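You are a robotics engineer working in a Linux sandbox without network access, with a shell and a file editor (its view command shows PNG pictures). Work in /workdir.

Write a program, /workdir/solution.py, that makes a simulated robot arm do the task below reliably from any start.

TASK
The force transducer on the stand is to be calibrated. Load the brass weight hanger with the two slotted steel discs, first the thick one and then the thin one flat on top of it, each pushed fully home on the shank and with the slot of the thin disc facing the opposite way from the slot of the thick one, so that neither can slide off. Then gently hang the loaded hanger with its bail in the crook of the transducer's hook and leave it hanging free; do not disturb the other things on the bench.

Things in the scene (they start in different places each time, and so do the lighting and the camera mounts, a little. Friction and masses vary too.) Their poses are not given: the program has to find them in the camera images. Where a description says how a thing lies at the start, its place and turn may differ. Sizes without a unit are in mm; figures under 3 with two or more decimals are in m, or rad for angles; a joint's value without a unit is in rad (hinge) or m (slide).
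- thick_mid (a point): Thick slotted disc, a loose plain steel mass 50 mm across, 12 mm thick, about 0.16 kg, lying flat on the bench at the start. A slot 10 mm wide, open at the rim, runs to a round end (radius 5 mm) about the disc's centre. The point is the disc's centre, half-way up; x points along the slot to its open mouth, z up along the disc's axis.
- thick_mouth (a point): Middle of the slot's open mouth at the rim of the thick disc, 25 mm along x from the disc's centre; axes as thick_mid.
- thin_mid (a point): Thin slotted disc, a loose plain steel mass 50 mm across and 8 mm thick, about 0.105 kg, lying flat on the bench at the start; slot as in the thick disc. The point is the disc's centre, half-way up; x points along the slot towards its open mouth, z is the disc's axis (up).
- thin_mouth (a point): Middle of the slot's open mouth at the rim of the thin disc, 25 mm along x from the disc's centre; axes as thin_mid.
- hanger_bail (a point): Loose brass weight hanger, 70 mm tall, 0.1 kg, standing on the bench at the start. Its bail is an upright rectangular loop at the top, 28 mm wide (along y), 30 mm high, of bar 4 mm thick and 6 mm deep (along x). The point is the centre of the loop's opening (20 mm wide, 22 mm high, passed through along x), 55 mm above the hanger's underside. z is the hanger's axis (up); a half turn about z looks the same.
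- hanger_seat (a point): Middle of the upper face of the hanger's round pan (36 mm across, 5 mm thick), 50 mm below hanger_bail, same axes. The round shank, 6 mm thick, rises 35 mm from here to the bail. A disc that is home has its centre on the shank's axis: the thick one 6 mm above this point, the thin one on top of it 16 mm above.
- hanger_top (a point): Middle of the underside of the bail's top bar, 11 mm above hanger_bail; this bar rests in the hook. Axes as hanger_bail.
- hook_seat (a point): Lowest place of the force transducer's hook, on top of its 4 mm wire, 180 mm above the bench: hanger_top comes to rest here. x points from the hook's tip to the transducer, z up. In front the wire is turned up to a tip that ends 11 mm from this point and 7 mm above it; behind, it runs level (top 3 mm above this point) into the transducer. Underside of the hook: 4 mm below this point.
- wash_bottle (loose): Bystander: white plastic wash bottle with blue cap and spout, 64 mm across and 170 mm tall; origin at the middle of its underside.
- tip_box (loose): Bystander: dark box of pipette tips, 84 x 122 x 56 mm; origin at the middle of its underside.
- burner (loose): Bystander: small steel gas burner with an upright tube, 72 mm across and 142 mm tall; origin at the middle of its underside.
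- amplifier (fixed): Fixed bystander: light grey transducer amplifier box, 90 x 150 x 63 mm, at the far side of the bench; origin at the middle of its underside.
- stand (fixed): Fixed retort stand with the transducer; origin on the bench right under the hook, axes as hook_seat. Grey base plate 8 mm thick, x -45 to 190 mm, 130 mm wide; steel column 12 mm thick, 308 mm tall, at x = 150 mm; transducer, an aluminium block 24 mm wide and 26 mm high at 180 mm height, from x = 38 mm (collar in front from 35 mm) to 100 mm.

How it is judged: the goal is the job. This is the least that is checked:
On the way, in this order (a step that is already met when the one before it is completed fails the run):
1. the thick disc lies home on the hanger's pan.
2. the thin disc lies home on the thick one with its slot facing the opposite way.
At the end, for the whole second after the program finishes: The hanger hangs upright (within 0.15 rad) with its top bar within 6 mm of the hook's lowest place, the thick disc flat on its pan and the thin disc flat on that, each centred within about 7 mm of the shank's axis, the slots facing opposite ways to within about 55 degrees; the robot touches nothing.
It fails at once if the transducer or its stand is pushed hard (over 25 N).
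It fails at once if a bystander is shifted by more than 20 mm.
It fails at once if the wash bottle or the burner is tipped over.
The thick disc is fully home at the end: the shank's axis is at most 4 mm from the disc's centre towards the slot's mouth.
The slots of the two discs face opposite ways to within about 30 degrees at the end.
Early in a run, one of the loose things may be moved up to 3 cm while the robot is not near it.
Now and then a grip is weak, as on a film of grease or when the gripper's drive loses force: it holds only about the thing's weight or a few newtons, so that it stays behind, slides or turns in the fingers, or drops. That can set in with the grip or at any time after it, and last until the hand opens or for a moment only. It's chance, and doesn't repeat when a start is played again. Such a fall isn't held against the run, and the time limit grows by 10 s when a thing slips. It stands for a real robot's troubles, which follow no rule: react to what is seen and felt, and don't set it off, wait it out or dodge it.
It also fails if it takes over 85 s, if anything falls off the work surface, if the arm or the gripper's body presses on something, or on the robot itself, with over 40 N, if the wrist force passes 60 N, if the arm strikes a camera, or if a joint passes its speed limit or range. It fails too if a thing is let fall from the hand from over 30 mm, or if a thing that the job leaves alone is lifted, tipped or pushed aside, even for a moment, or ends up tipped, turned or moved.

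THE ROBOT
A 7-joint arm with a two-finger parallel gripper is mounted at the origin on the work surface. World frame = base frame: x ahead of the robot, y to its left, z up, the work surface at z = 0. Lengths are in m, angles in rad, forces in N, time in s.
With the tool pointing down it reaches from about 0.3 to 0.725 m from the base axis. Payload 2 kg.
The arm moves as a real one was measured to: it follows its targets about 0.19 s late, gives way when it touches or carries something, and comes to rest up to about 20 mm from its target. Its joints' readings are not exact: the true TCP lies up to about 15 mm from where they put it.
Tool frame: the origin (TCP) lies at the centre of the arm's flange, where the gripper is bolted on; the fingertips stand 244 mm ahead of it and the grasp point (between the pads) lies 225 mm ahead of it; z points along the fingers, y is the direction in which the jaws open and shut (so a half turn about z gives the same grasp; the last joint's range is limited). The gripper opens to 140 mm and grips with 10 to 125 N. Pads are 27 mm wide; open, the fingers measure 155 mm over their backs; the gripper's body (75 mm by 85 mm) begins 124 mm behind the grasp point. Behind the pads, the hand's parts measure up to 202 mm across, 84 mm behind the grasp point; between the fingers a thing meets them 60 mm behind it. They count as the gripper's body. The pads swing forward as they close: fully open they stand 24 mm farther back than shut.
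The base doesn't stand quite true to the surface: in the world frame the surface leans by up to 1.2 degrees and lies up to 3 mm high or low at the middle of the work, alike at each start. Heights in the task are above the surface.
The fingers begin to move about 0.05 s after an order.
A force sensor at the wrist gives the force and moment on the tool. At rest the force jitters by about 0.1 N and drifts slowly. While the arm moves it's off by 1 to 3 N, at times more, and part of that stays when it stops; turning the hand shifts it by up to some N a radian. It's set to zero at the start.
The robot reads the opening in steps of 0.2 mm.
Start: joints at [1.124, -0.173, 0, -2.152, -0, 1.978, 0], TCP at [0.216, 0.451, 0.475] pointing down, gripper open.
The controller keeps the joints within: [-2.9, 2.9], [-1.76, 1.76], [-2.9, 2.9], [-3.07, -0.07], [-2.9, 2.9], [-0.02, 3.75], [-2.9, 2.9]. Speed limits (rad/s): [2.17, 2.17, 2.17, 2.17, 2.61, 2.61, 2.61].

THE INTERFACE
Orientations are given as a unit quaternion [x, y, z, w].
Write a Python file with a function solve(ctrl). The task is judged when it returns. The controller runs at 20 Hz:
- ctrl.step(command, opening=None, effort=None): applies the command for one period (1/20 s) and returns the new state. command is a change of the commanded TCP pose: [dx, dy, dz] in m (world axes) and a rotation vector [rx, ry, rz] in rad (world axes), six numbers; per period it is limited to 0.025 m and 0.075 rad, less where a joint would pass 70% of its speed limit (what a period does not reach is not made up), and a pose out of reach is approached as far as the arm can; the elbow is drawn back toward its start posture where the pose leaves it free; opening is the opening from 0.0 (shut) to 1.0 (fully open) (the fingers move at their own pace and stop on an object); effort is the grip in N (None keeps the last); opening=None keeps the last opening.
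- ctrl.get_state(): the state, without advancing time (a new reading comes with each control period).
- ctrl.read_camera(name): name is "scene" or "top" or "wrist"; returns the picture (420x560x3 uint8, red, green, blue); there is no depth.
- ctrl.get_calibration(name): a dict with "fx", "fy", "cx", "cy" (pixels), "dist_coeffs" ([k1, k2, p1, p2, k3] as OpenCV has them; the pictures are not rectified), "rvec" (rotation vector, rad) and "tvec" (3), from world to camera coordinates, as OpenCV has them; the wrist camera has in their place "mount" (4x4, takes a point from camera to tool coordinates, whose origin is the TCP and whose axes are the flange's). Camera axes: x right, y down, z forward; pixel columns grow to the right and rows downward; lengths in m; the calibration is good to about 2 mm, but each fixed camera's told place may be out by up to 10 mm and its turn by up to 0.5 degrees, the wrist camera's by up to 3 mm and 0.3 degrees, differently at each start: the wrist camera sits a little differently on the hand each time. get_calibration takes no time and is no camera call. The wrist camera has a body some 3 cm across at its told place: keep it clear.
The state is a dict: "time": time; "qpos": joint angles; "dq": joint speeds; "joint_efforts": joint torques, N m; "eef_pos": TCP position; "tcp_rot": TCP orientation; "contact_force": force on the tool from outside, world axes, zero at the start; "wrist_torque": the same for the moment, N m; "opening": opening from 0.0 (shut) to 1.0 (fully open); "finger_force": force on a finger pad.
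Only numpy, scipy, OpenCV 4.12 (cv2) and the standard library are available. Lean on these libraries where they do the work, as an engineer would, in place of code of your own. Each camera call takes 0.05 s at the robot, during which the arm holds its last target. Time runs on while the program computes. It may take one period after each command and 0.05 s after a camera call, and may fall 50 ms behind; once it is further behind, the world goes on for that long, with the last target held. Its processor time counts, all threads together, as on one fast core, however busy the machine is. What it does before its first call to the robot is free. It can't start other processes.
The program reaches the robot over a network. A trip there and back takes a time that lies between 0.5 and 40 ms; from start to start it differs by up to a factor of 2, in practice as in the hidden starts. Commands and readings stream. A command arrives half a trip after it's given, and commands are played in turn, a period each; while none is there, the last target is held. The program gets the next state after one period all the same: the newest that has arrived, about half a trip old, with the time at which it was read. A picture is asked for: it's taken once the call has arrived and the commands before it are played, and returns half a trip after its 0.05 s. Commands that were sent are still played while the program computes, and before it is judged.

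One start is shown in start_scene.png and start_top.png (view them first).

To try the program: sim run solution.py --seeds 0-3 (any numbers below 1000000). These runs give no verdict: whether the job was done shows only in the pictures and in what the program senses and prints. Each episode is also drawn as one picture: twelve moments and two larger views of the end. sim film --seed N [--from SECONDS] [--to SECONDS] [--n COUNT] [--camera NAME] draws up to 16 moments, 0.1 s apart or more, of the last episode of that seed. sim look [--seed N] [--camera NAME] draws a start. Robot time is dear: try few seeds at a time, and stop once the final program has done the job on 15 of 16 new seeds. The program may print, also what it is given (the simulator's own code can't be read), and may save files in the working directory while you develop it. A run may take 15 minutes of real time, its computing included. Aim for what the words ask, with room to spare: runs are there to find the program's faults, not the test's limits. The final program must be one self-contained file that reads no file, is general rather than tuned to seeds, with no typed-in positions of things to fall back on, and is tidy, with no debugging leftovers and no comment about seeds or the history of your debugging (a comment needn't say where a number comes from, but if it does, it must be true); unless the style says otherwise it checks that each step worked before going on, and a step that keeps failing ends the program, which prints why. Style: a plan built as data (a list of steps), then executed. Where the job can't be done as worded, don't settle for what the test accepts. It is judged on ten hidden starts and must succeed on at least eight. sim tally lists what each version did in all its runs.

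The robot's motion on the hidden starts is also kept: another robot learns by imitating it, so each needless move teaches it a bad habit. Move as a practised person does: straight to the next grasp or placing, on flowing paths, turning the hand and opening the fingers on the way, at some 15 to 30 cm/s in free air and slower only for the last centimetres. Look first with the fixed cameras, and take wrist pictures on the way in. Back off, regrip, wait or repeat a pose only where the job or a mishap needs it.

View /workdir/start_scene.png

View /workdir/start_top.png

```bash
cd /workdir; ls -la; sim --help; sim run --help; sim film --help; sim look --help; nproc; python3 -V; python3 -c "import matplotlib"; sim tally
```

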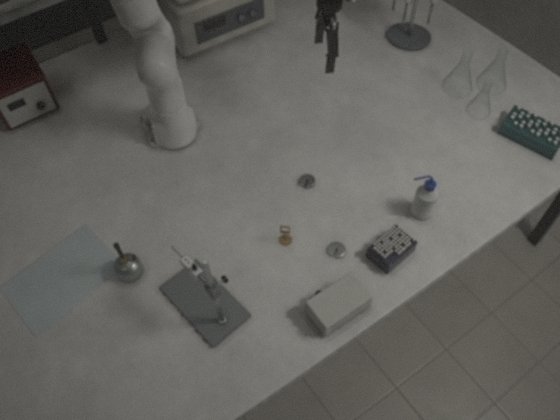

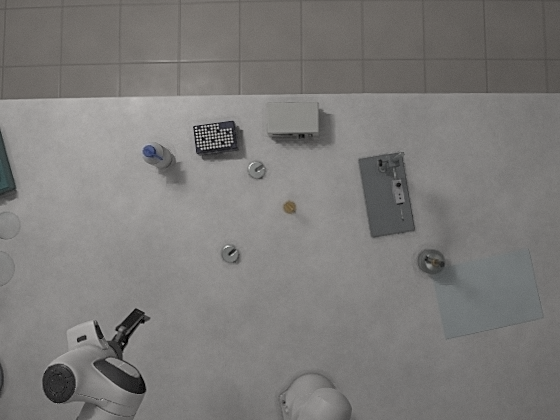

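```text
total 572
drwxr-xr-x  3 agent agent   4096 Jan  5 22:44 .
drwxr-xr-x 23 root  root    4096 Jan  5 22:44 ..
drwxr-xr-x  2 agent agent   4096 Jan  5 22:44 pics
-rw-r--r--  1 agent agent 281438 Jan  1  1970 start_scene.png
-rw-r--r--  1 agent agent 286874 Jan  1  1970 start_top.png
usage: sim [-h] {run,look,film,tally} ...

positional arguments:
  {run,look,film,tally}

options:
  -h, --help            show this help message and exit
usage: sim run [-h] [--seeds SEEDS] [--film] program

positional arguments:
  program

options:
  -h, --help     show this help message and exit
  --seeds SEEDS
  --film
usage: sim film [-h] [--seed SEED] [--from START] [--to STOP] [--n N]
                [--camera CAMERA]

options:
  -h, --help       show this help message and exit
  --seed SEED
  --from START
  --to STOP
  --n N
  --camera CAMERA
usage: sim look [-h] [--seed SEED] [--camera CAMERA]

options:
  -h, --help       show this help message and exit
  --seed SEED
  --camera CAMERA
4
Python 3.13.15
no runs yet
Traceback (most recent call last):
  File "<string>", line 1, in <module>
    import matplotlib
ModuleNotFoundError: No module named 'matplotlib'
```

```bash
cd /workdir; ls -la . pics; sim tally; for s in 0 1; do sim look --seed $s; done; sim look --seed 0 --camera wrist; ls pics; pip list 2>/dev/null
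```

```text
.:
total 572
drwxr-xr-x  3 agent agent   4096 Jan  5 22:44 .
drwxr-xr-x 23 root  root    4096 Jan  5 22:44 ..
drwxr-xr-x  2 agent agent   4096 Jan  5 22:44 pics
-rw-r--r--  1 agent agent 281438 Jan  1  1970 start_scene.png
-rw-r--r--  1 agent agent 286874 Jan  1  1970 start_top.png

pics:
total 8
drwxr-xr-x 2 agent agent 4096 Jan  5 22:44 .
drwxr-xr-x 3 agent agent 4096 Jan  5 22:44 ..
no runs yet
picture: /workdir/pics/look_1.png
picture: /workdir/pics/look_2.png
picture: /workdir/pics/look_3.png
look_1.png
look_2.png
look_3.png
```

View /workdir/pics/look_1.png

View /workdir/pics/look_2.png

View /workdir/pics/look_3.png

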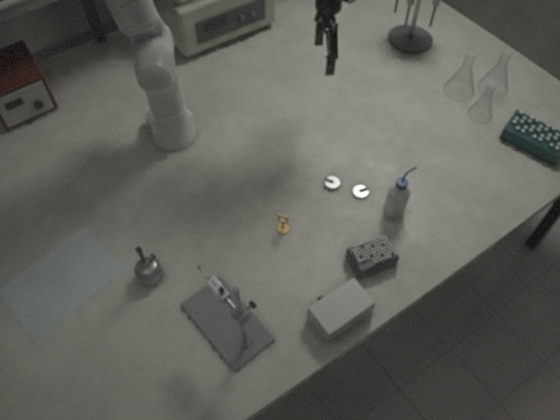

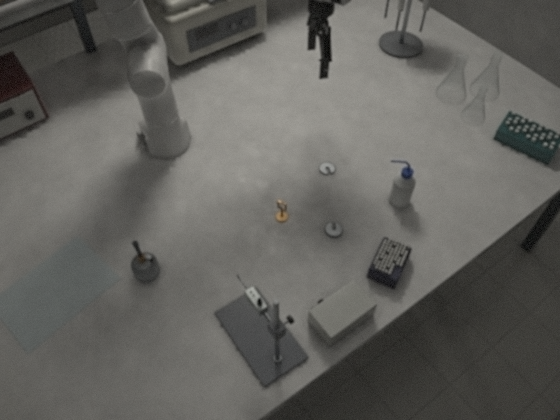

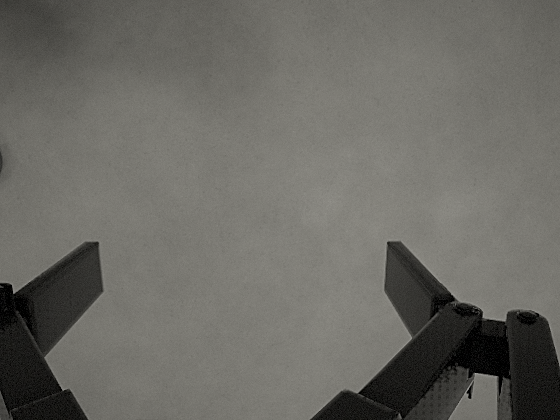

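```bash
cd /workdir; mkdir -p data; cat > probe0.py <<'E'
import numpy as np, pickle, os, time
def solve(ctrl):
    d={'state':ctrl.get_state()}
    for n in ('scene','top','wrist'):
        d['cal_'+n]=ctrl.get_calibration(n)
        d[n]=[ctrl.read_camera(n) for _ in range(2)]
    k=len([f for f in os.listdir('data') if f.startswith('p0_')])
    key='%.5f'%d['cal_top']['tvec'][0]
    pickle.dump(d,open('data/p0_%s.pkl'%key,'wb'))
    print(key)
    np.set_printoptions(precision=4,suppress=True)
    for k,v in d.items():
        if k.startswith('cal') or k=='state': print(k,v)
E
time sim run probe0.py --seeds 0-1; ls data pics
```

```text
seed 0: ran (1.78 s)
  peaks (forces smoothed over 0.04 s; joint_speed as a share of its limit): {'wrist_N': 0.06, 'joint_speed': 0.0}
  printed:
    0.04373
    state {'time': 0.0, 'qpos': array([ 1.124 , -0.1705,  0.    , -2.1526, -0.    ,  1.9784,  0.    ]), 'dq': array([-0.0037, -0.0014, -0.0032,  0.0001,  0.0015,  0.0055,  0.0008]), 'joint_efforts': array([ -0.3841, -25.8602,  -0.5998,  24.2704,   0.6381,   2.6647,
            -0.026 ]), 'eef_pos': array([0.2161, 0.4511, 0.4732]), 'tcp_rot': array([ 0.8462,  0.5329, -0.0015,  0.001 ]), 'contact_force': array([0., 0., 0.]), 'wrist_torque': array([-0.0015, -0.001 , -0.0023]), 'finger_force': 0.0, 'opening': 0.9999428571428571}
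    cal_scene {'fx': 495.90719522713823, 'fy': 495.90719522713823, 'cx': 285.39097729778297, 'cy': 225.3595218824782, 'dist_coeffs': array([-0.1095,  0.    ,  0.    ,  0.    ,  0.    ]), 'rvec': array([ 2.2854,  1.1819, -0.3914]), 'tvec': array([-0.3682, -0.2763,  1.6561])}
    cal_top {'fx': 529.4401988367379, 'fy': 529.4401988367379, 'cx': 287.09149930250265, 'cy': 204.22727937550314, 'dist_coeffs': array([-0.0672,  0.    ,  0.    ,  0.    ,  0.    ]), 'rvec': array([ 2.1909, -2.2128,  0.0602]), 'tvec': array([0.0437, 0.5867, 1.5079])}
    cal_wrist {'fx': 429.9646987676985, 'fy': 429.9646987676985, 'cx': 274.04948357895125, 'cy': 205.2964203510775, 'dist_coeffs': array([-0.0576,  0.    ,  0.    ,  0.    ,  0.    ]), 'mount': array([[-0.0004,  0.9742,  0.2258, -0.0743],
           [-1.    , -0.0004, -0.0004, -0.0158],
           [-0.0003, -0.2258,  0.9742,  0.0194],
           [ 0.    ,  0.    ,  0.    ,  1.    ]])}
seed 1: ran (1.75 s)
  peaks (forces smoothed over 0.04 s; joint_speed as a share of its limit): {'wrist_N': 0.06, 'joint_speed': 0.0}
  printed:
    0.07068
    state {'time': 0.0, 'qpos': array([ 1.124 , -0.1705,  0.    , -2.1526,  0.    ,  1.9784, -0.    ]), 'dq': array([-0.0032, -0.0001,  0.0036,  0.0032,  0.002 ,  0.0028,  0.0018]), 'joint_efforts': array([ -0.3812, -25.8385,  -0.5893,  24.2962,   0.6574,   2.673 ,
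            -0.0263]), 'eef_pos': array([0.2161, 0.4511, 0.4732]), 'tcp_rot': array([ 0.8462,  0.5329, -0.0015,  0.001 ]), 'contact_force': array([0., 0., 0.]), 'wrist_torque': array([ 0.0023, -0.0052,  0.0015]), 'finger_force': 0.0, 'opening': 0.9999428571428571}
    cal_scene {'fx': 495.90719522713823, 'fy': 495.90719522713823, 'cx': 285.39097729778297, 'cy': 225.3595218824782, 'dist_coeffs': array([-0.1095,  0.    ,  0.    ,  0.    ,  0.    ]), 'rvec': array([ 2.2755,  1.1437, -0.3881]), 'tvec': array([-0.3887, -0.2681,  1.6303])}
    cal_top {'fx': 529.4401988367379, 'fy': 529.4401988367379, 'cx': 287.09149930250265, 'cy': 204.22727937550314, 'dist_coeffs': array([-0.0672,  0.    ,  0.    ,  0.    ,  0.    ]), 'rvec': array([ 2.1725, -2.2164,  0.0621]), 'tvec': array([0.0707, 0.5772, 1.5222])}
    cal_wrist {'fx': 429.9646987676985, 'fy': 429.9646987676985, 'cx': 274.04948357895125, 'cy': 205.2964203510775, 'dist_coeffs': array([-0.0576,  0.    ,  0.    ,  0.    ,  0.    ]), 'mount': array([[-0.0004,  0.9742,  0.2258, -0.0743],
           [-1.    , -0.0004, -0.0004, -0.0158],
           [-0.0003, -0.2258,  0.9742,  0.0194],
           [ 0.    ,  0.    ,  0.    ,  1.    ]])}
2 run
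data:
p0_0.04373.pkl
p0_0.07068.pkl

pics:
look_1.png
look_2.png
look_3.png

real	0m5.779s
user	0m0.032s
sys	0m0.017s
```

```bash
cd /workdir; mkdir -p looks; for s in $(seq 0 23); do for c in top scene; do f=$(sim look --seed $s --camera $c | awk '{print $2}'); mv $f looks/${c}_$s.png; done; done; sim tally
python3 -c "
import cv2,numpy as np
ims=[cv2.imread(f'looks/top_{s}.png')[70:330,100:500] for s in range(24)]
cv2.imwrite('pics/m.png',np.vstack([np.hstack(ims[i*4:i*4+4]) for i in range(6)]))
"
```

View /workdir/pics/m.png

```text
version 1, probe0.py: 2 runs, on seeds 0-1; peak wrist force 0 N, highest fall 0 mm, largest shift of a thing to be left alone 0 mm
The program as it stands hasn't run.
```

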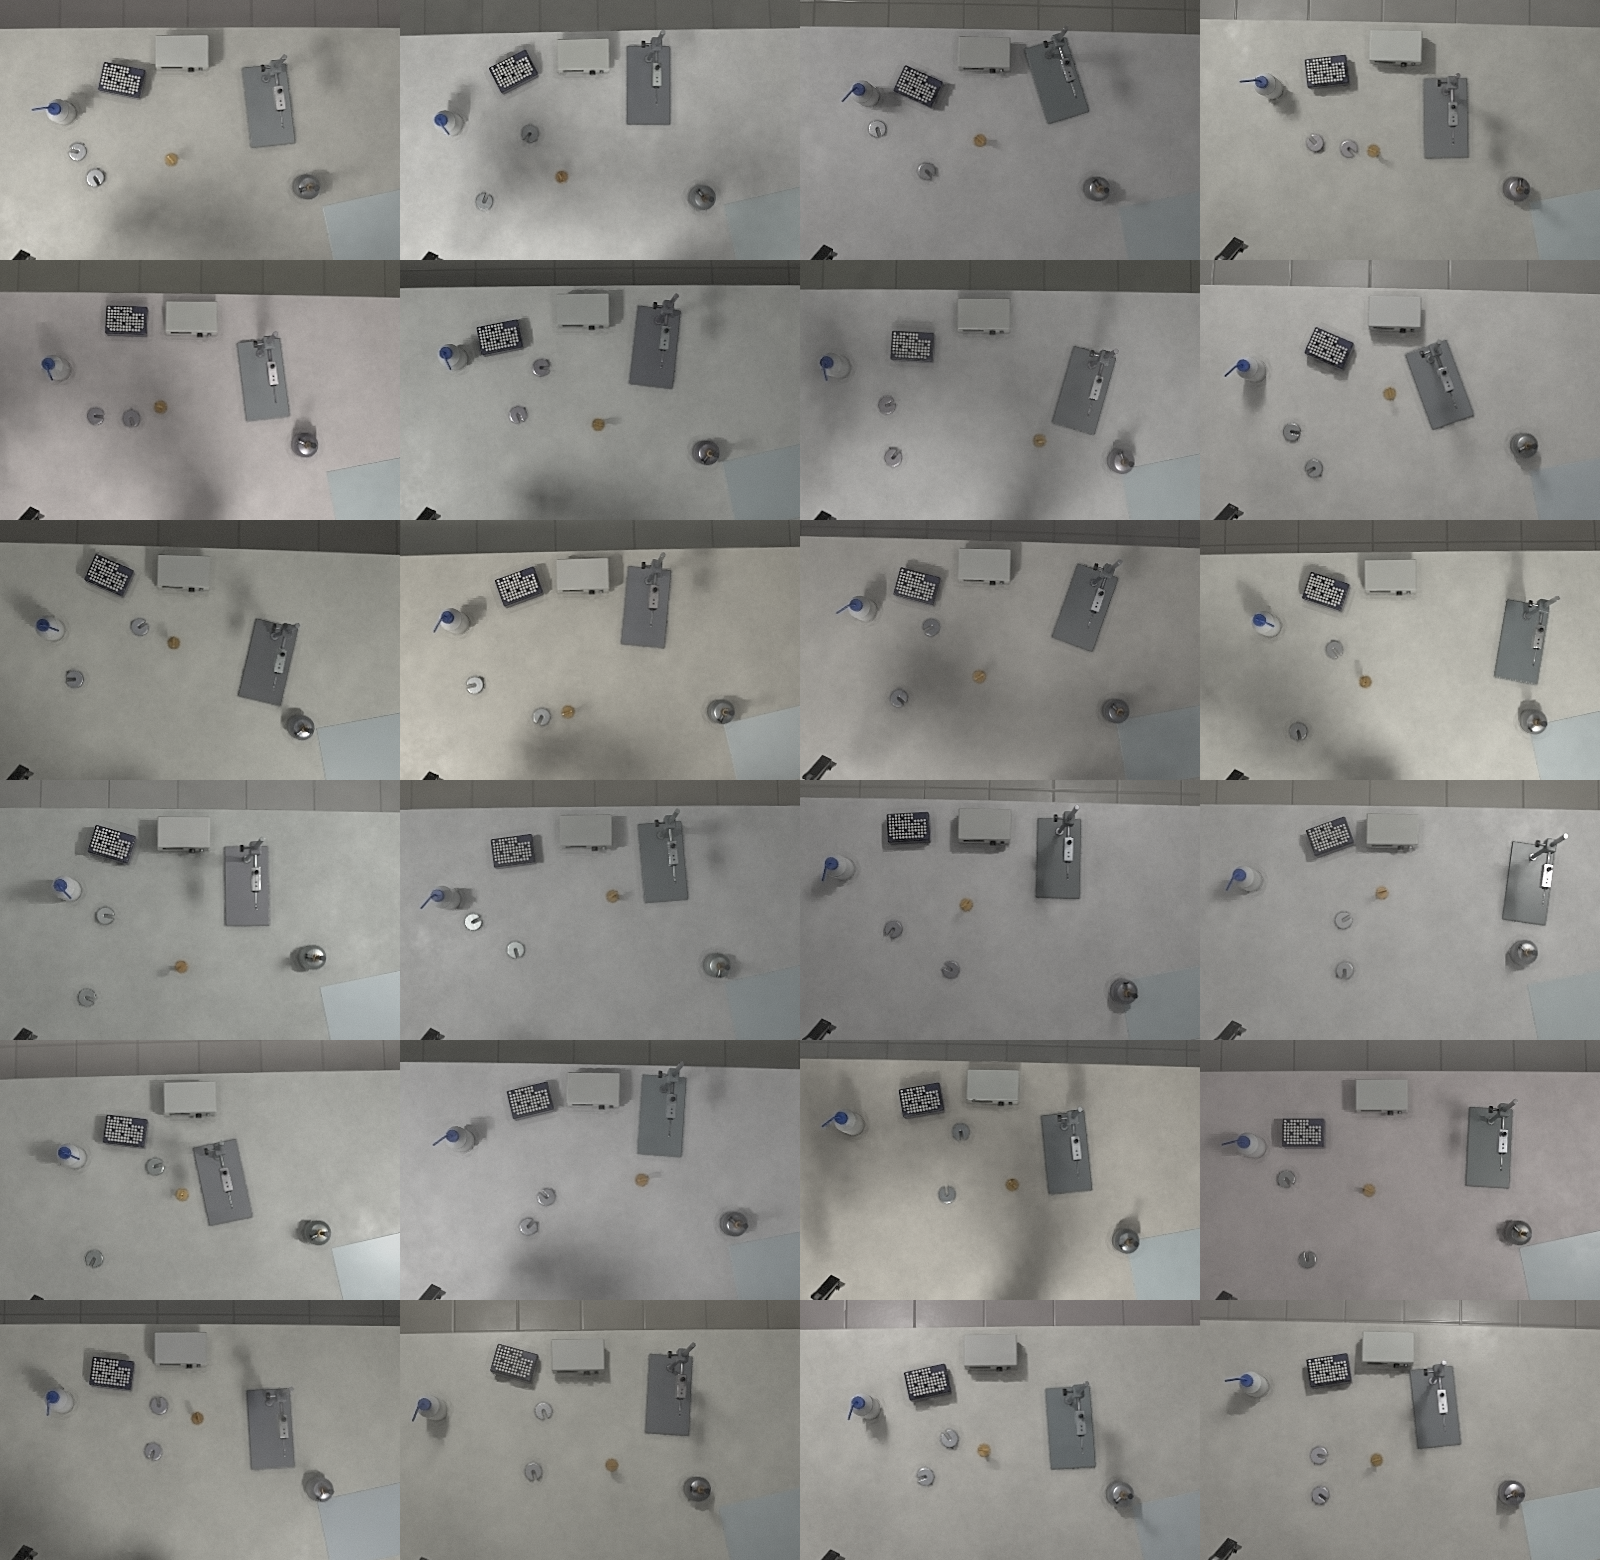

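```bash
cd /workdir; cat > t0.py <<'E'
import pickle,numpy as np,cv2
d=pickle.load(open('data/p0_0.04373.pkl','rb'))
c=d['cal_top'];K=np.array([[c['fx'],0,c['cx']],[0,c['fy'],c['cy']],[0,0,1]])
R=cv2.Rodrigues(c['rvec'])[0];C=-R.T@c['tvec'];print(C)
def bp(u,v,z):
    n=cv2.undistortPoints(np.array([[[u,v]]],float),K,c['dist_coeffs'])[0,0];r=R.T@np.r_[n,1];return C+r*(z-C[2])/r[2]
for p in [(177,221,.01),(195,247,.01),(271,229,.005),(383,198,.18),(161,180,.15),(350,217,.008),(395,213,.008),(342,136,.008)]: print(bp(*p).round(3))
s=d['cal_scene'];print(-cv2.Rodrigues(s['rvec'])[0].T@s['tvec'])
for n in('top','scene','wrist'): print(n,(d[n][0].astype(float)-d[n][1]).std()/1.414)
a=cv2.resize(d['top'][0][120:270,130:430],None,fx=5,fy=5,interpolation=cv2.INTER_CUBIC)
b=cv2.resize(d['scene'][0][160:370,130:430],None,fx=5,fy=5,interpolation=cv2.INTER_CUBIC)
cv2.imwrite('pics/m.png',np.vstack([a,b])[...,::-1])
E
python3 t0.py
```

View /workdir/pics/m.png

```text
[0.51652296 0.05065008 1.53316544]
[0.542 0.355 0.01 ]
[0.467 0.304 0.01 ]
[0.516 0.085 0.005]
[ 0.593 -0.207  0.18 ]
[0.648 0.37  0.15 ]
[ 0.549 -0.143  0.008]
[ 0.559 -0.274  0.008]
[ 0.785 -0.124  0.008]
[ 1.1875618  -0.36633927  1.18748998]
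top 1.7499493599530789
scene 2.1307835868085188
wrist 2.8113933151431354
```

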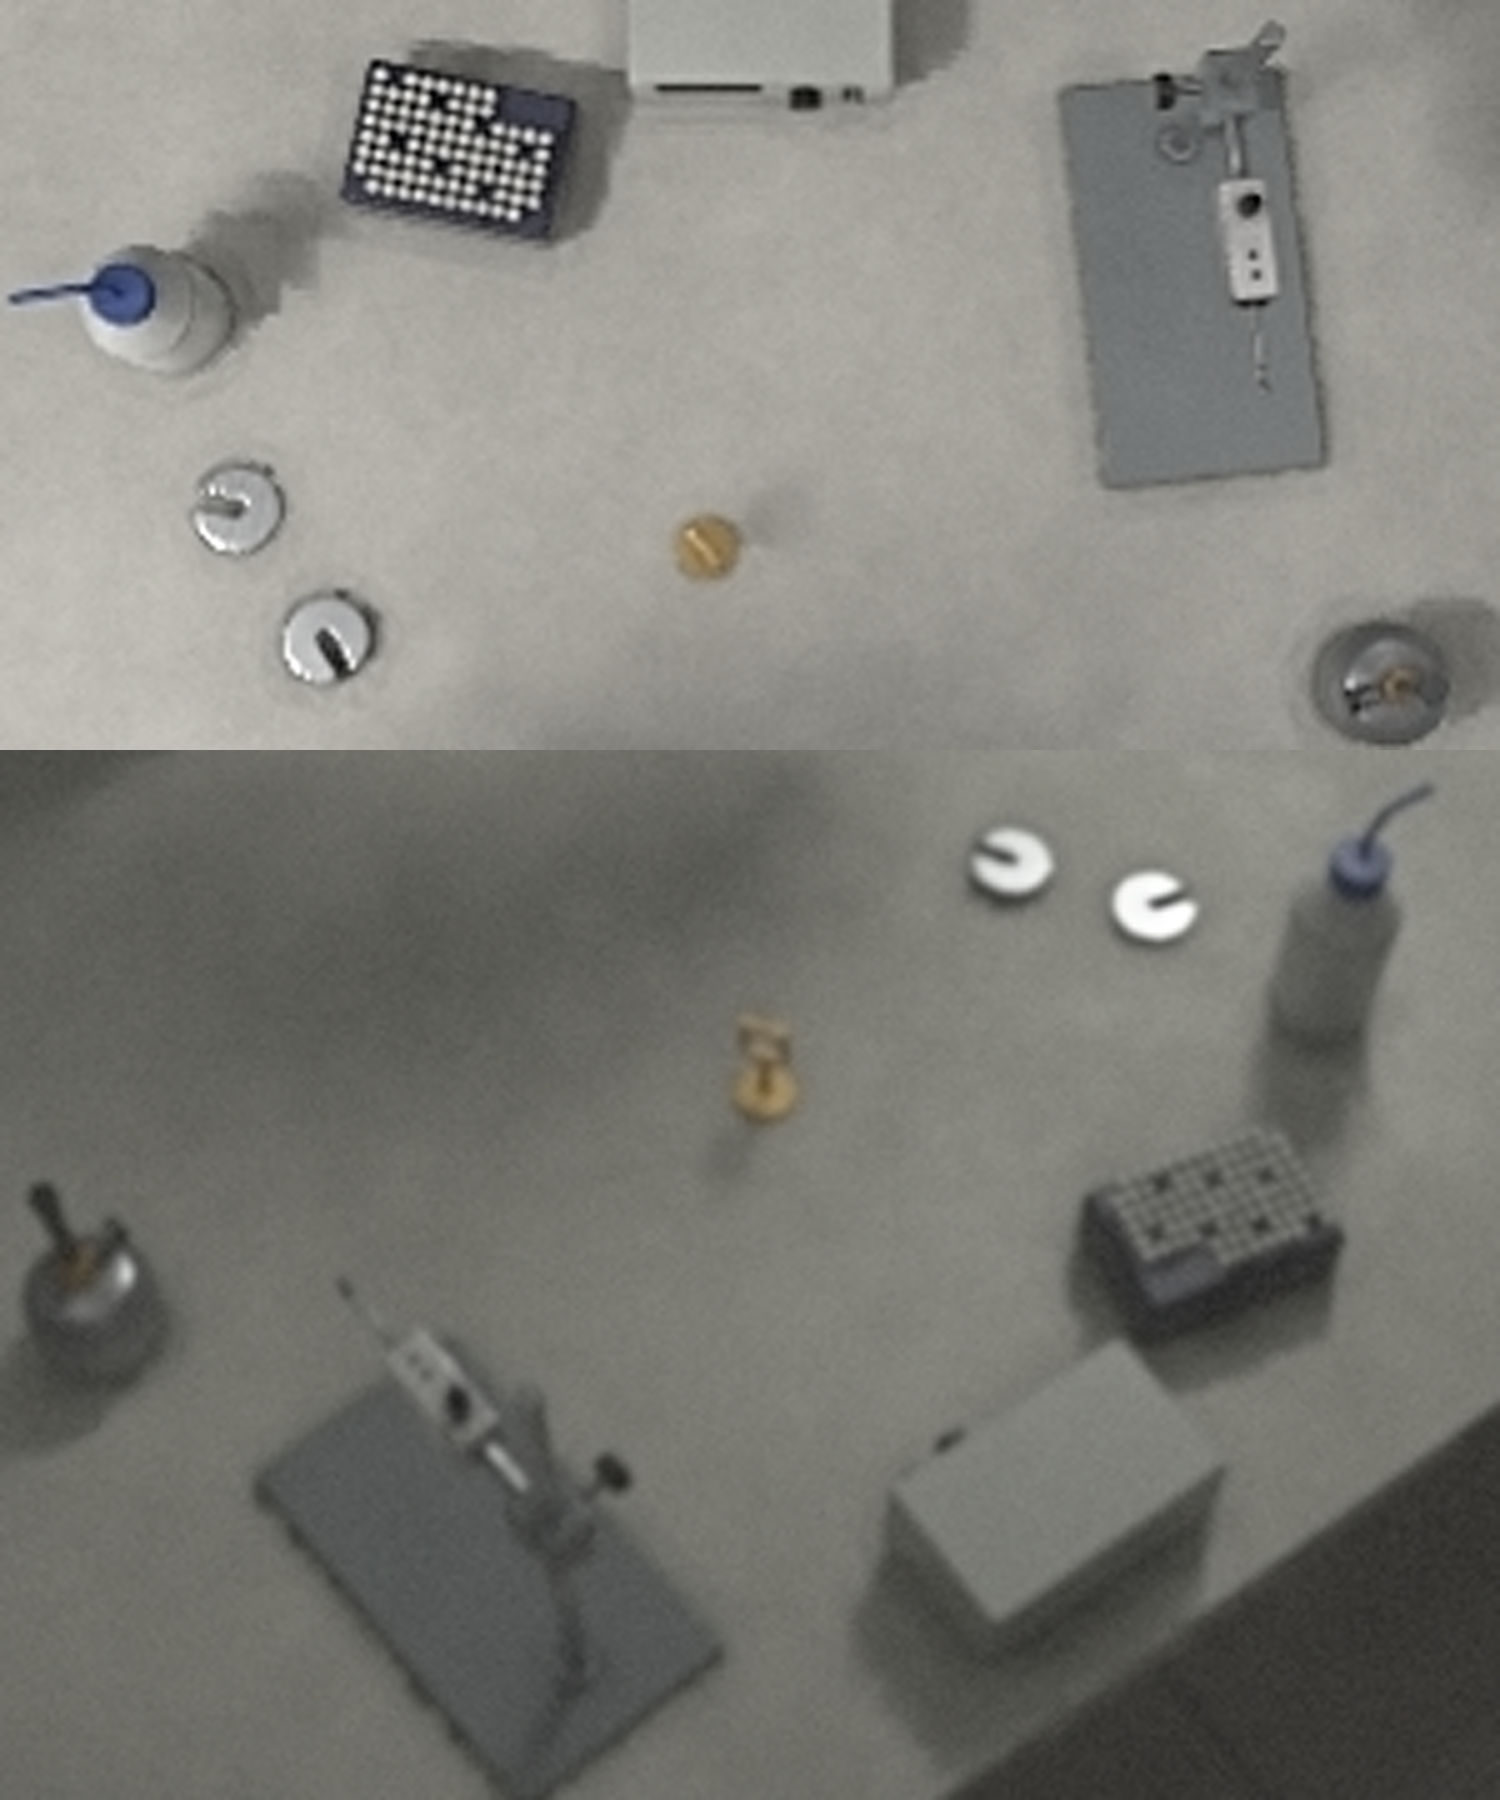

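```bash
cd /workdir; cat > probe1.py <<'E'
import numpy as np, pickle
from scipy.spatial.transform import Rotation as Ro
def Rd(yaw): return Ro.from_euler('z',yaw)*Ro.from_euler('x',np.pi)
def solve(ctrl):
    s=ctrl.get_state(); log=[]; pics=[]
    cmd=np.r_[0.216,0.451,0.475,1.124]
    def step(t,op=None,ef=None):
        nonlocal cmd,s
        d=t-cmd
        s=ctrl.step([*d[:3],0,0,d[3]],op,ef); cmd=t.copy(); log.append((cmd.copy(),s))
    def pic(tag):
        t0=ctrl.get_state()
        im=ctrl.read_camera('wrist'); pics.append((tag,t0,ctrl.get_state(),im))
    def move(x,y,z,yaw,T,op=None,hold=12,every=0):
        a=cmd.copy(); b=np.r_[x,y,z+.244,yaw]; n=int(T*20)
        for i in range(1,n+1):
            u=i/n; step(a+(b-a)*(10*u**3-15*u**4+6*u**5),op)
            if every and i%every==0: pic('mov')
        for i in range(hold): step(b,op)
        pic('rest'); print(round(s['time'],2),(s['eef_pos']-b[:3]).round(4),(Ro.from_quat(s['tcp_rot'])*Rd(yaw).inv()).as_rotvec().round(4),s['contact_force'].round(2),round(s['opening'],3))
    def touch():
        f0=s['contact_force'][2]
        for i in range(80):
            step(cmd-[0,0,.001,0])
            if s['contact_force'][2]-f0>6: break
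        print('touch',s['eef_pos'],cmd,s['contact_force'],s['opening']); pic('touch')
    move(.48,.31,.14,.52,1.6,.5,every=4)
    move(.467,.304,.07,.52,.8)
    move(.467,.304,.035,.52,.6)
    move(.47,.22,.035,0,1.,.357,every=4)
    touch()
    move(.48,.16,.1,-1,1.,.357)
    move(.50,.135,.03,-1.25,.8,.357)
    move(.516,.085,.12,0.6,1.6,.357,every=4)
    move(.52,-.215,.19,0.08,2,.2,every=4)
    move(.555,-.212,.19,0.08,.6,.2)
    move(.593,-.207,.23,0.08,.8,.0)
    pickle.dump(dict(log=log,pics=pics,cal={n:ctrl.get_calibration(n) for n in('top','scene','wrist')}),open('data/p1.pkl','wb'))
E
sed -i 's/    move(.516,.085,.12,0.6,1.6,.357,every=4)/    move(.50,.135,.11,-1.25,.6,.357,hold=0)\n&/' probe1.py
time sim run probe1.py --seeds 0
python3 -c "
import pickle,cv2,numpy as np
d=pickle.load(open('data/p1.pkl','rb'))
ims=[p[3] for p in d['pics'] if p[0]!='mov'];print(len(ims))
ims=(ims+[ims[0]*0]*3)[:12]
cv2.imwrite('pics/m.png',np.vstack([np.hstack(ims[i*3:i*3+3]) for i in range(4)])[...,::-1])
for p in d['pics'][:8]: print(p[1]['time'],p[2]['time'])
for c,s in d['log'][:190:2]: print(round(s['time'],3),(c*1000).round(1),((s['eef_pos']-c[:3])*1000).round(1),s['contact_force'].round(1),round(s['opening'],3))
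"
```

View /workdir/pics/m.png

```text
seed 0: ran (24.08 s, 0.08 s of it while the program computed)
  peaks (forces smoothed over 0.04 s; joint_speed as a share of its limit): {'wrist_N': 6.92, 'joint_speed': 0.55}
  printed:
    2.83 [-0.005  -0.0038 -0.0038] [-0.0111  0.0065  0.0246] [ 1.27 -0.63 -0.34] 0.5
    4.32 [ 0.0011  0.0001 -0.0049] [-0.0167  0.0094  0.0244] [ 1.24 -0.26 -0.16] 0.5
    5.6 [-0.     -0.0005 -0.0037] [-0.0147  0.0092  0.0238] [ 0.99 -0.93 -0.14] 0.5
    7.68 [ 0.0054  0.002  -0.0074] [-0.0171  0.014   0.0244] [ 2.22 -1.5  -0.31] 0.357
    touch [0.47054988 0.21962943 0.25003584] [0.47  0.22  0.243 0.   ] [ 0.29636698 -2.75441932  6.11519962] 0.35665714285714284
    11.25 [ 0.0019  0.0007 -0.0051] [ 0.0169 -0.0069  0.0974] [ 1.38 -4.09 -0.57] 0.357
    12.73 [-0.0032 -0.0013 -0.0058] [-0.0086  0.0157  0.1033] [ 0.96 -4.31 -0.06] 0.357
    13.41 [ 0.004   0.0014 -0.0397] [0.0057 0.0015 0.0992] [ 1.56 -3.97 -0.25] 0.357
    16.34 [-0.0016  0.0021 -0.0089] [ 0.0117 -0.0086 -0.2265] [ 1.37 -0.69 -0.18] 0.357
    19.83 [-0.0038  0.0034 -0.0056] [-0.0048 -0.0145 -0.2178] [ 2.06 -1.77 -0.03] 0.2
    21.12 [-0.0037  0.0016 -0.0063] [-0.0138 -0.0108 -0.1955] [ 1.77 -1.85 -0.15] 0.2
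    22.6 [-0.0038  0.001  -0.0064] [-0.0123 -0.0103 -0.1822] [ 1.9  -1.73 -0.05] 0.0
seed 0 drawn, picture: /workdir/pics/film_3_0.png
1 run
12
0.1833 0.2667
0.4667 0.55
0.75 0.8333
1.0333 1.1083
1.3083 1.3917
1.5917 1.675
1.875 1.95
2.15 2.2333
0.033 [ 216.1  451.   475.  1123.8] [ 0.1  0.2 -1.7] [ 0.2  0.1 -0.1] 1.0
0.133 [ 217.9  450.   474.4 1119.7] [-1.7  1.2 -1.1] [-0.1 -0.2 -0.3] 0.901
0.317 [ 223.9  446.8  472.3 1106. ] [-7.4  4.1  0.9] [-0.4 -0.1  0. ] 0.573
0.417 [ 235.4  440.7  468.3 1079.7] [-17.6   9.5   4.4] [-0.7  0.   0.1] 0.5
0.6 [ 252.7  431.4  462.3 1039.9] [-25.   13.    7.2] [-0.9  0.2 -0.1] 0.5
0.7 [275.5 419.2 454.5 987.8] [-37.8  19.7  12. ] [-1.   0.2 -0.1] 0.5
0.883 [302.7 404.7 445.1 925.7] [-38.1  20.2  12.7] [-0.7 -0.1 -0.3] 0.5
0.983 [332.6 388.7 434.8 857.3] [-49.7  26.1  16.7] [-0.  -0.3 -0.7] 0.5
1.158 [363.4 372.3 424.2 786.7] [-45.7  23.5  15.6] [0.5 0.6 0.5] 0.5
1.258 [393.3 356.3 413.9 718.3] [-53.4  26.   17.4] [ 0.6 -0.3 -0.1] 0.5
1.442 [420.5 341.8 404.5 656.2] [-42.6  15.7  10.7] [ 1.4 -1.1 -0.4] 0.5
1.542 [443.3 329.6 396.7 604.1] [-46.   14.8  10.4] [ 0.9 -0.5 -0.7] 0.5
1.725 [460.6 320.3 390.7 564.3] [-32.9   6.8   5.9] [ 1.8  0.1 -0.6] 0.5
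1.825 [472.1 314.2 386.7 538. ] [-29.8   5.    4.8] [ 1.8 -0.9 -0.2] 0.5
2.0 [478.1 311.  384.6 524.3] [-18.    0.1   0.3] [ 1.5 -0.7 -0.4] 0.5
2.1 [479.9 310.  384.  520.2] [-12.6  -2.1  -1.8] [ 1.3 -0.8 -0.3] 0.5
2.283 [480. 310. 384. 520.] [-6.3 -4.1 -4. ] [ 1.1 -0.4 -0.2] 0.5
2.383 [480. 310. 384. 520.] [-5.2 -4.4 -4.1] [ 1.  -0.6 -0.7] 0.5
2.483 [480. 310. 384. 520.] [-5.  -4.3 -3.9] [ 0.9 -0.7 -0.4] 0.5
2.583 [480. 310. 384. 520.] [-5.  -4.  -3.7] [ 1.3 -0.5 -0.3] 0.5
2.683 [480. 310. 384. 520.] [-5.  -3.8 -3.7] [ 1.2 -0.7 -0.4] 0.5
2.783 [480. 310. 384. 520.] [-5.  -3.8 -3.8] [ 1.4 -0.6 -0.7] 0.5
2.967 [480.  310.  383.8 520. ] [-4.9 -3.8 -3.7] [ 1.2 -0.5 -0.1] 0.5
3.067 [479.4 309.7 380.6 520. ] [-4.3 -3.6 -0.5] [ 1.3 -0.6 -0.4] 0.5
3.167 [477.7 308.9 371.4 520. ] [-2.6 -2.8  8.6] [ 1.1 -0.7 -0.5] 0.5
3.267 [475.  307.7 357.1 520. ] [ 0.4 -1.2 21.7] [ 1.3 -0.7  0.7] 0.5
3.367 [472.  306.3 340.9 520. ] [ 4.   0.8 33. ] [ 1.2 -1.2  1.2] 0.5
3.467 [469.3 305.1 326.6 520. ] [ 6.   2.1 35.9] [ 1.1 -0.   1.1] 0.5
3.567 [467.6 304.3 317.4 520. ] [ 5.6  2.1 28.8] [ 1.3 -1.3  0.1] 0.5
3.667 [467.  304.  314.2 520. ] [ 3.7  1.4 15.3] [ 0.9 -0.6 -0.9] 0.5
3.767 [467. 304. 314. 520.] [1.7 0.6 2.6] [ 1.1 -1.  -1.1] 0.5
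3.867 [467. 304. 314. 520.] [ 0.8  0.2 -3.9] [ 1.  -0.8 -1.2] 0.5
3.967 [467. 304. 314. 520.] [ 0.7  0.2 -4.9] [ 1.  -0.5  0.1] 0.5
4.067 [467. 304. 314. 520.] [ 1.   0.2 -4.8] [ 1.1 -0.3  0.2] 0.5
4.167 [467. 304. 314. 520.] [ 1.1  0.1 -4.8] [ 0.9 -0.5 -0.1] 0.5
4.267 [467. 304. 314. 520.] [ 1.1  0.1 -4.8] [ 1.3 -0.4 -0.1] 0.5
4.45 [467.  304.  313.8 520. ] [ 1.1  0.1 -4.7] [ 1.2 -0.4 -0.3] 0.5
4.55 [467.  304.  310.4 520. ] [ 1.1  0.1 -1.3] [ 1.3 -0.4 -0.1] 0.5
4.65 [467.  304.  301.9 520. ] [1.1 0.2 7.2] [ 1.2 -0.5 -0.3] 0.5
4.75 [467.  304.  291.1 520. ] [ 1.   0.1 17.3] [ 1.2 -0.8  0.7] 0.5
4.85 [467.  304.  282.6 520. ] [ 0.5 -0.2 21.8] [ 1.3 -1.   0.5] 0.5
4.95 [467.  304.  279.2 520. ] [-0.1 -0.6 16.9] [ 1.4 -0.4 -0. ] 0.5
5.05 [467. 304. 279. 520.] [-0.5 -0.8  7.2] [ 1.2 -0.8 -0.5] 0.5
5.15 [467. 304. 279. 520.] [-0.3 -0.7 -0.2] [ 0.5 -0.8 -1.2] 0.5
5.25 [467. 304. 279. 520.] [-0.2 -0.6 -3.4] [ 1.  -1.2 -0.5] 0.5
5.35 [467. 304. 279. 520.] [-0.1 -0.6 -3.8] [ 1.3 -0.4  0.4] 0.5
5.45 [467. 304. 279. 520.] [-0.  -0.6 -3.7] [ 1.1 -0.7  0. ] 0.5
5.55 [467. 304. 279. 520.] [-0.  -0.6 -3.7] [ 1.2 -0.8  0.2] 0.5
5.733 [467.  303.9 279.  519.4] [-0.  -0.4 -3.8] [ 1.3 -0.8  0.2] 0.5
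5.833 [467.1 301.8 279.  506.2] [-0.1  1.7 -3.8] [ 1.2 -0.7 -0.3] 0.399
6.008 [467.3 295.3 279.  466.2] [ 0.2  7.3 -3.8] [ 1.2 -0.1 -0.1] 0.357
6.108 [467.7 284.2 279.  397.7] [ 0.9 16.8 -3.8] [ 1.2 -0.  -0.2] 0.357
6.292 [468.2 269.8 279.  308.4] [ 3.1 22.8 -6.1] [ 0.9 -0.8  0.2] 0.357
6.392 [468.8 254.2 279.  211.6] [ 4.3 30.6 -8.1] [ 1.5 -0.8 -0.4] 0.357
6.575 [469.3 239.8 279.  122.3] [ 6.3 25.6 -9.6] [ 1.3 -1.3 -0.3] 0.357
6.675 [469.7 228.7 279.   53.8] [ 6.8 25.1 -9.2] [ 1.8 -1.3 -0. ] 0.357
6.85 [469.9 222.2 279.   13.8] [ 6.8 15.  -8.2] [ 2.5 -1.8  0.2] 0.357
6.95 [470.  220.1 279.    0.6] [ 6.5  9.9 -7.8] [ 1.6 -2.1  0.2] 0.357
7.133 [470. 220. 279.   0.] [ 5.6  3.9 -7.3] [ 1.6 -1.6  0.1] 0.357
7.233 [470. 220. 279.   0.] [ 5.2  3.1 -7.3] [ 2.1 -1.3 -0.2] 0.357
7.333 [470. 220. 279.   0.] [ 5.   3.  -7.3] [ 2.  -1.5 -0.5] 0.357
7.433 [470. 220. 279.   0.] [ 5.   2.8 -7.3] [ 2.1 -1.6 -0.3] 0.357
7.533 [470. 220. 279.   0.] [ 5.2  2.5 -7.3] [ 2.3 -1.4 -0.3] 0.357
7.633 [470. 220. 279.   0.] [ 5.4  2.1 -7.4] [ 2.3 -1.5 -0.2] 0.357
7.817 [470. 220. 278.   0.] [ 5.5  1.8 -6.4] [ 2.4 -1.2 -0.4] 0.357
7.917 [470. 220. 276.   0.] [ 5.5  1.9 -4.5] [ 2.3 -1.1 -0.2] 0.357
8.017 [470. 220. 274.   0.] [ 5.3  1.8 -2.7] [ 2.4 -1.6 -0. ] 0.357
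8.117 [470. 220. 272.   0.] [ 4.8  1.7 -1.5] [ 2.2 -1.3 -0.1] 0.357
8.217 [470. 220. 270.   0.] [ 4.   1.3 -0.5] [ 2.  -1.6  0.1] 0.357
8.317 [470. 220. 268.   0.] [3.3 1.  0.5] [ 1.9 -1.6  0.1] 0.357
8.417 [470. 220. 266.   0.] [2.6 0.6 1.5] [ 1.8 -1.7  0.1] 0.357
8.517 [470. 220. 264.   0.] [1.9 0.3 2.5] [ 1.9 -1.7 -0. ] 0.357
8.617 [470. 220. 262.   0.] [ 1.2 -0.   3.5] [ 1.9 -2.2 -0. ] 0.357
8.717 [470. 220. 260.   0.] [ 0.8 -0.2  4.3] [ 2.  -1.9  0.2] 0.357
8.817 [470. 220. 258.   0.] [ 0.5 -0.3  4.7] [ 1.8 -1.5 -0.4] 0.357
8.917 [470. 220. 256.   0.] [ 0.4 -0.4  4.7] [ 1.8 -1.8  0.2] 0.357
9.017 [470. 220. 254.   0.] [ 0.4 -0.4  4.6] [ 1.6 -2.   0.1] 0.357
9.117 [470. 220. 252.   0.] [ 0.4 -0.4  4.4] [ 1.6 -2.2 -0.1] 0.357
9.217 [470. 220. 250.   0.] [ 0.4 -0.4  4.4] [ 1.7 -2.2  0. ] 0.357
9.317 [470. 220. 248.   0.] [ 0.5 -0.4  4.3] [ 1.9 -1.8  0. ] 0.357
9.417 [470. 220. 246.   0.] [ 0.5 -0.3  4.4] [ 1.9 -1.9 -0.1] 0.357
9.517 [470. 220. 244.   0.] [ 0.5 -0.3  6. ] [ 0.5 -3.   3.7] 0.357
9.7 [470.  219.9 243.1  -1.2] [ 0.6 -0.4  6.9] [ 0.2 -3.1  5.5] 0.357
9.8 [470.3 218.4 245.7 -26.6] [0.3 1.1 4.3] [ 0.1 -3.   6.4] 0.357
9.9 [ 471.   213.8  253.5 -103.5] [-0.4  5.6 -3.5] [ 0.1 -2.   5.4] 0.357
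10.0 [ 472.4  205.9  266.8 -235.2] [ -1.4  13.2 -16.6] [ 1.7 -1.3  0. ] 0.357
10.1 [ 474.1  195.6  284.1 -406.9] [ -2.1  21.4 -33.7] [ 2.  -1.1 -0.4] 0.357
10.2 [ 475.9  184.4  302.9 -593.1] [ -1.   27.3 -48.5] [ 1.5 -1.1 -2. ] 0.357
10.3 [ 477.6  174.1  320.2 -764.8] [  0.7  28.6 -55.1] [ 2.3 -2.5 -1. ] 0.357
10.4 [ 479.   166.2  333.5 -896.5] [  2.1  25.3 -51.3] [ 1.9 -2.3 -0.4] 0.357
10.5 [ 479.7  161.6  341.3 -973.4] [  3.   18.4 -39.2] [ 2.2 -4.   0.9] 0.357
10.6 [ 480.   160.1  343.9 -998.8] [  3.   10.4 -23.9] [ 2.3 -4.7  0.9] 0.357
10.7 [  480.   160.   344. -1000.] [  2.5   4.3 -11.6] [ 2.2 -4.7  1.7] 0.357
10.8 [  480.   160.   344. -1000.] [ 2.   1.7 -5.7] [ 1.2 -4.7  0.8] 0.357
10.9 [  480.   160.   344. -1000.] [ 1.9  1.2 -5. ] [ 1.7 -4.  -0.5] 0.357

real	0m23.407s
user	0m0.023s
sys	0m0.007s
```

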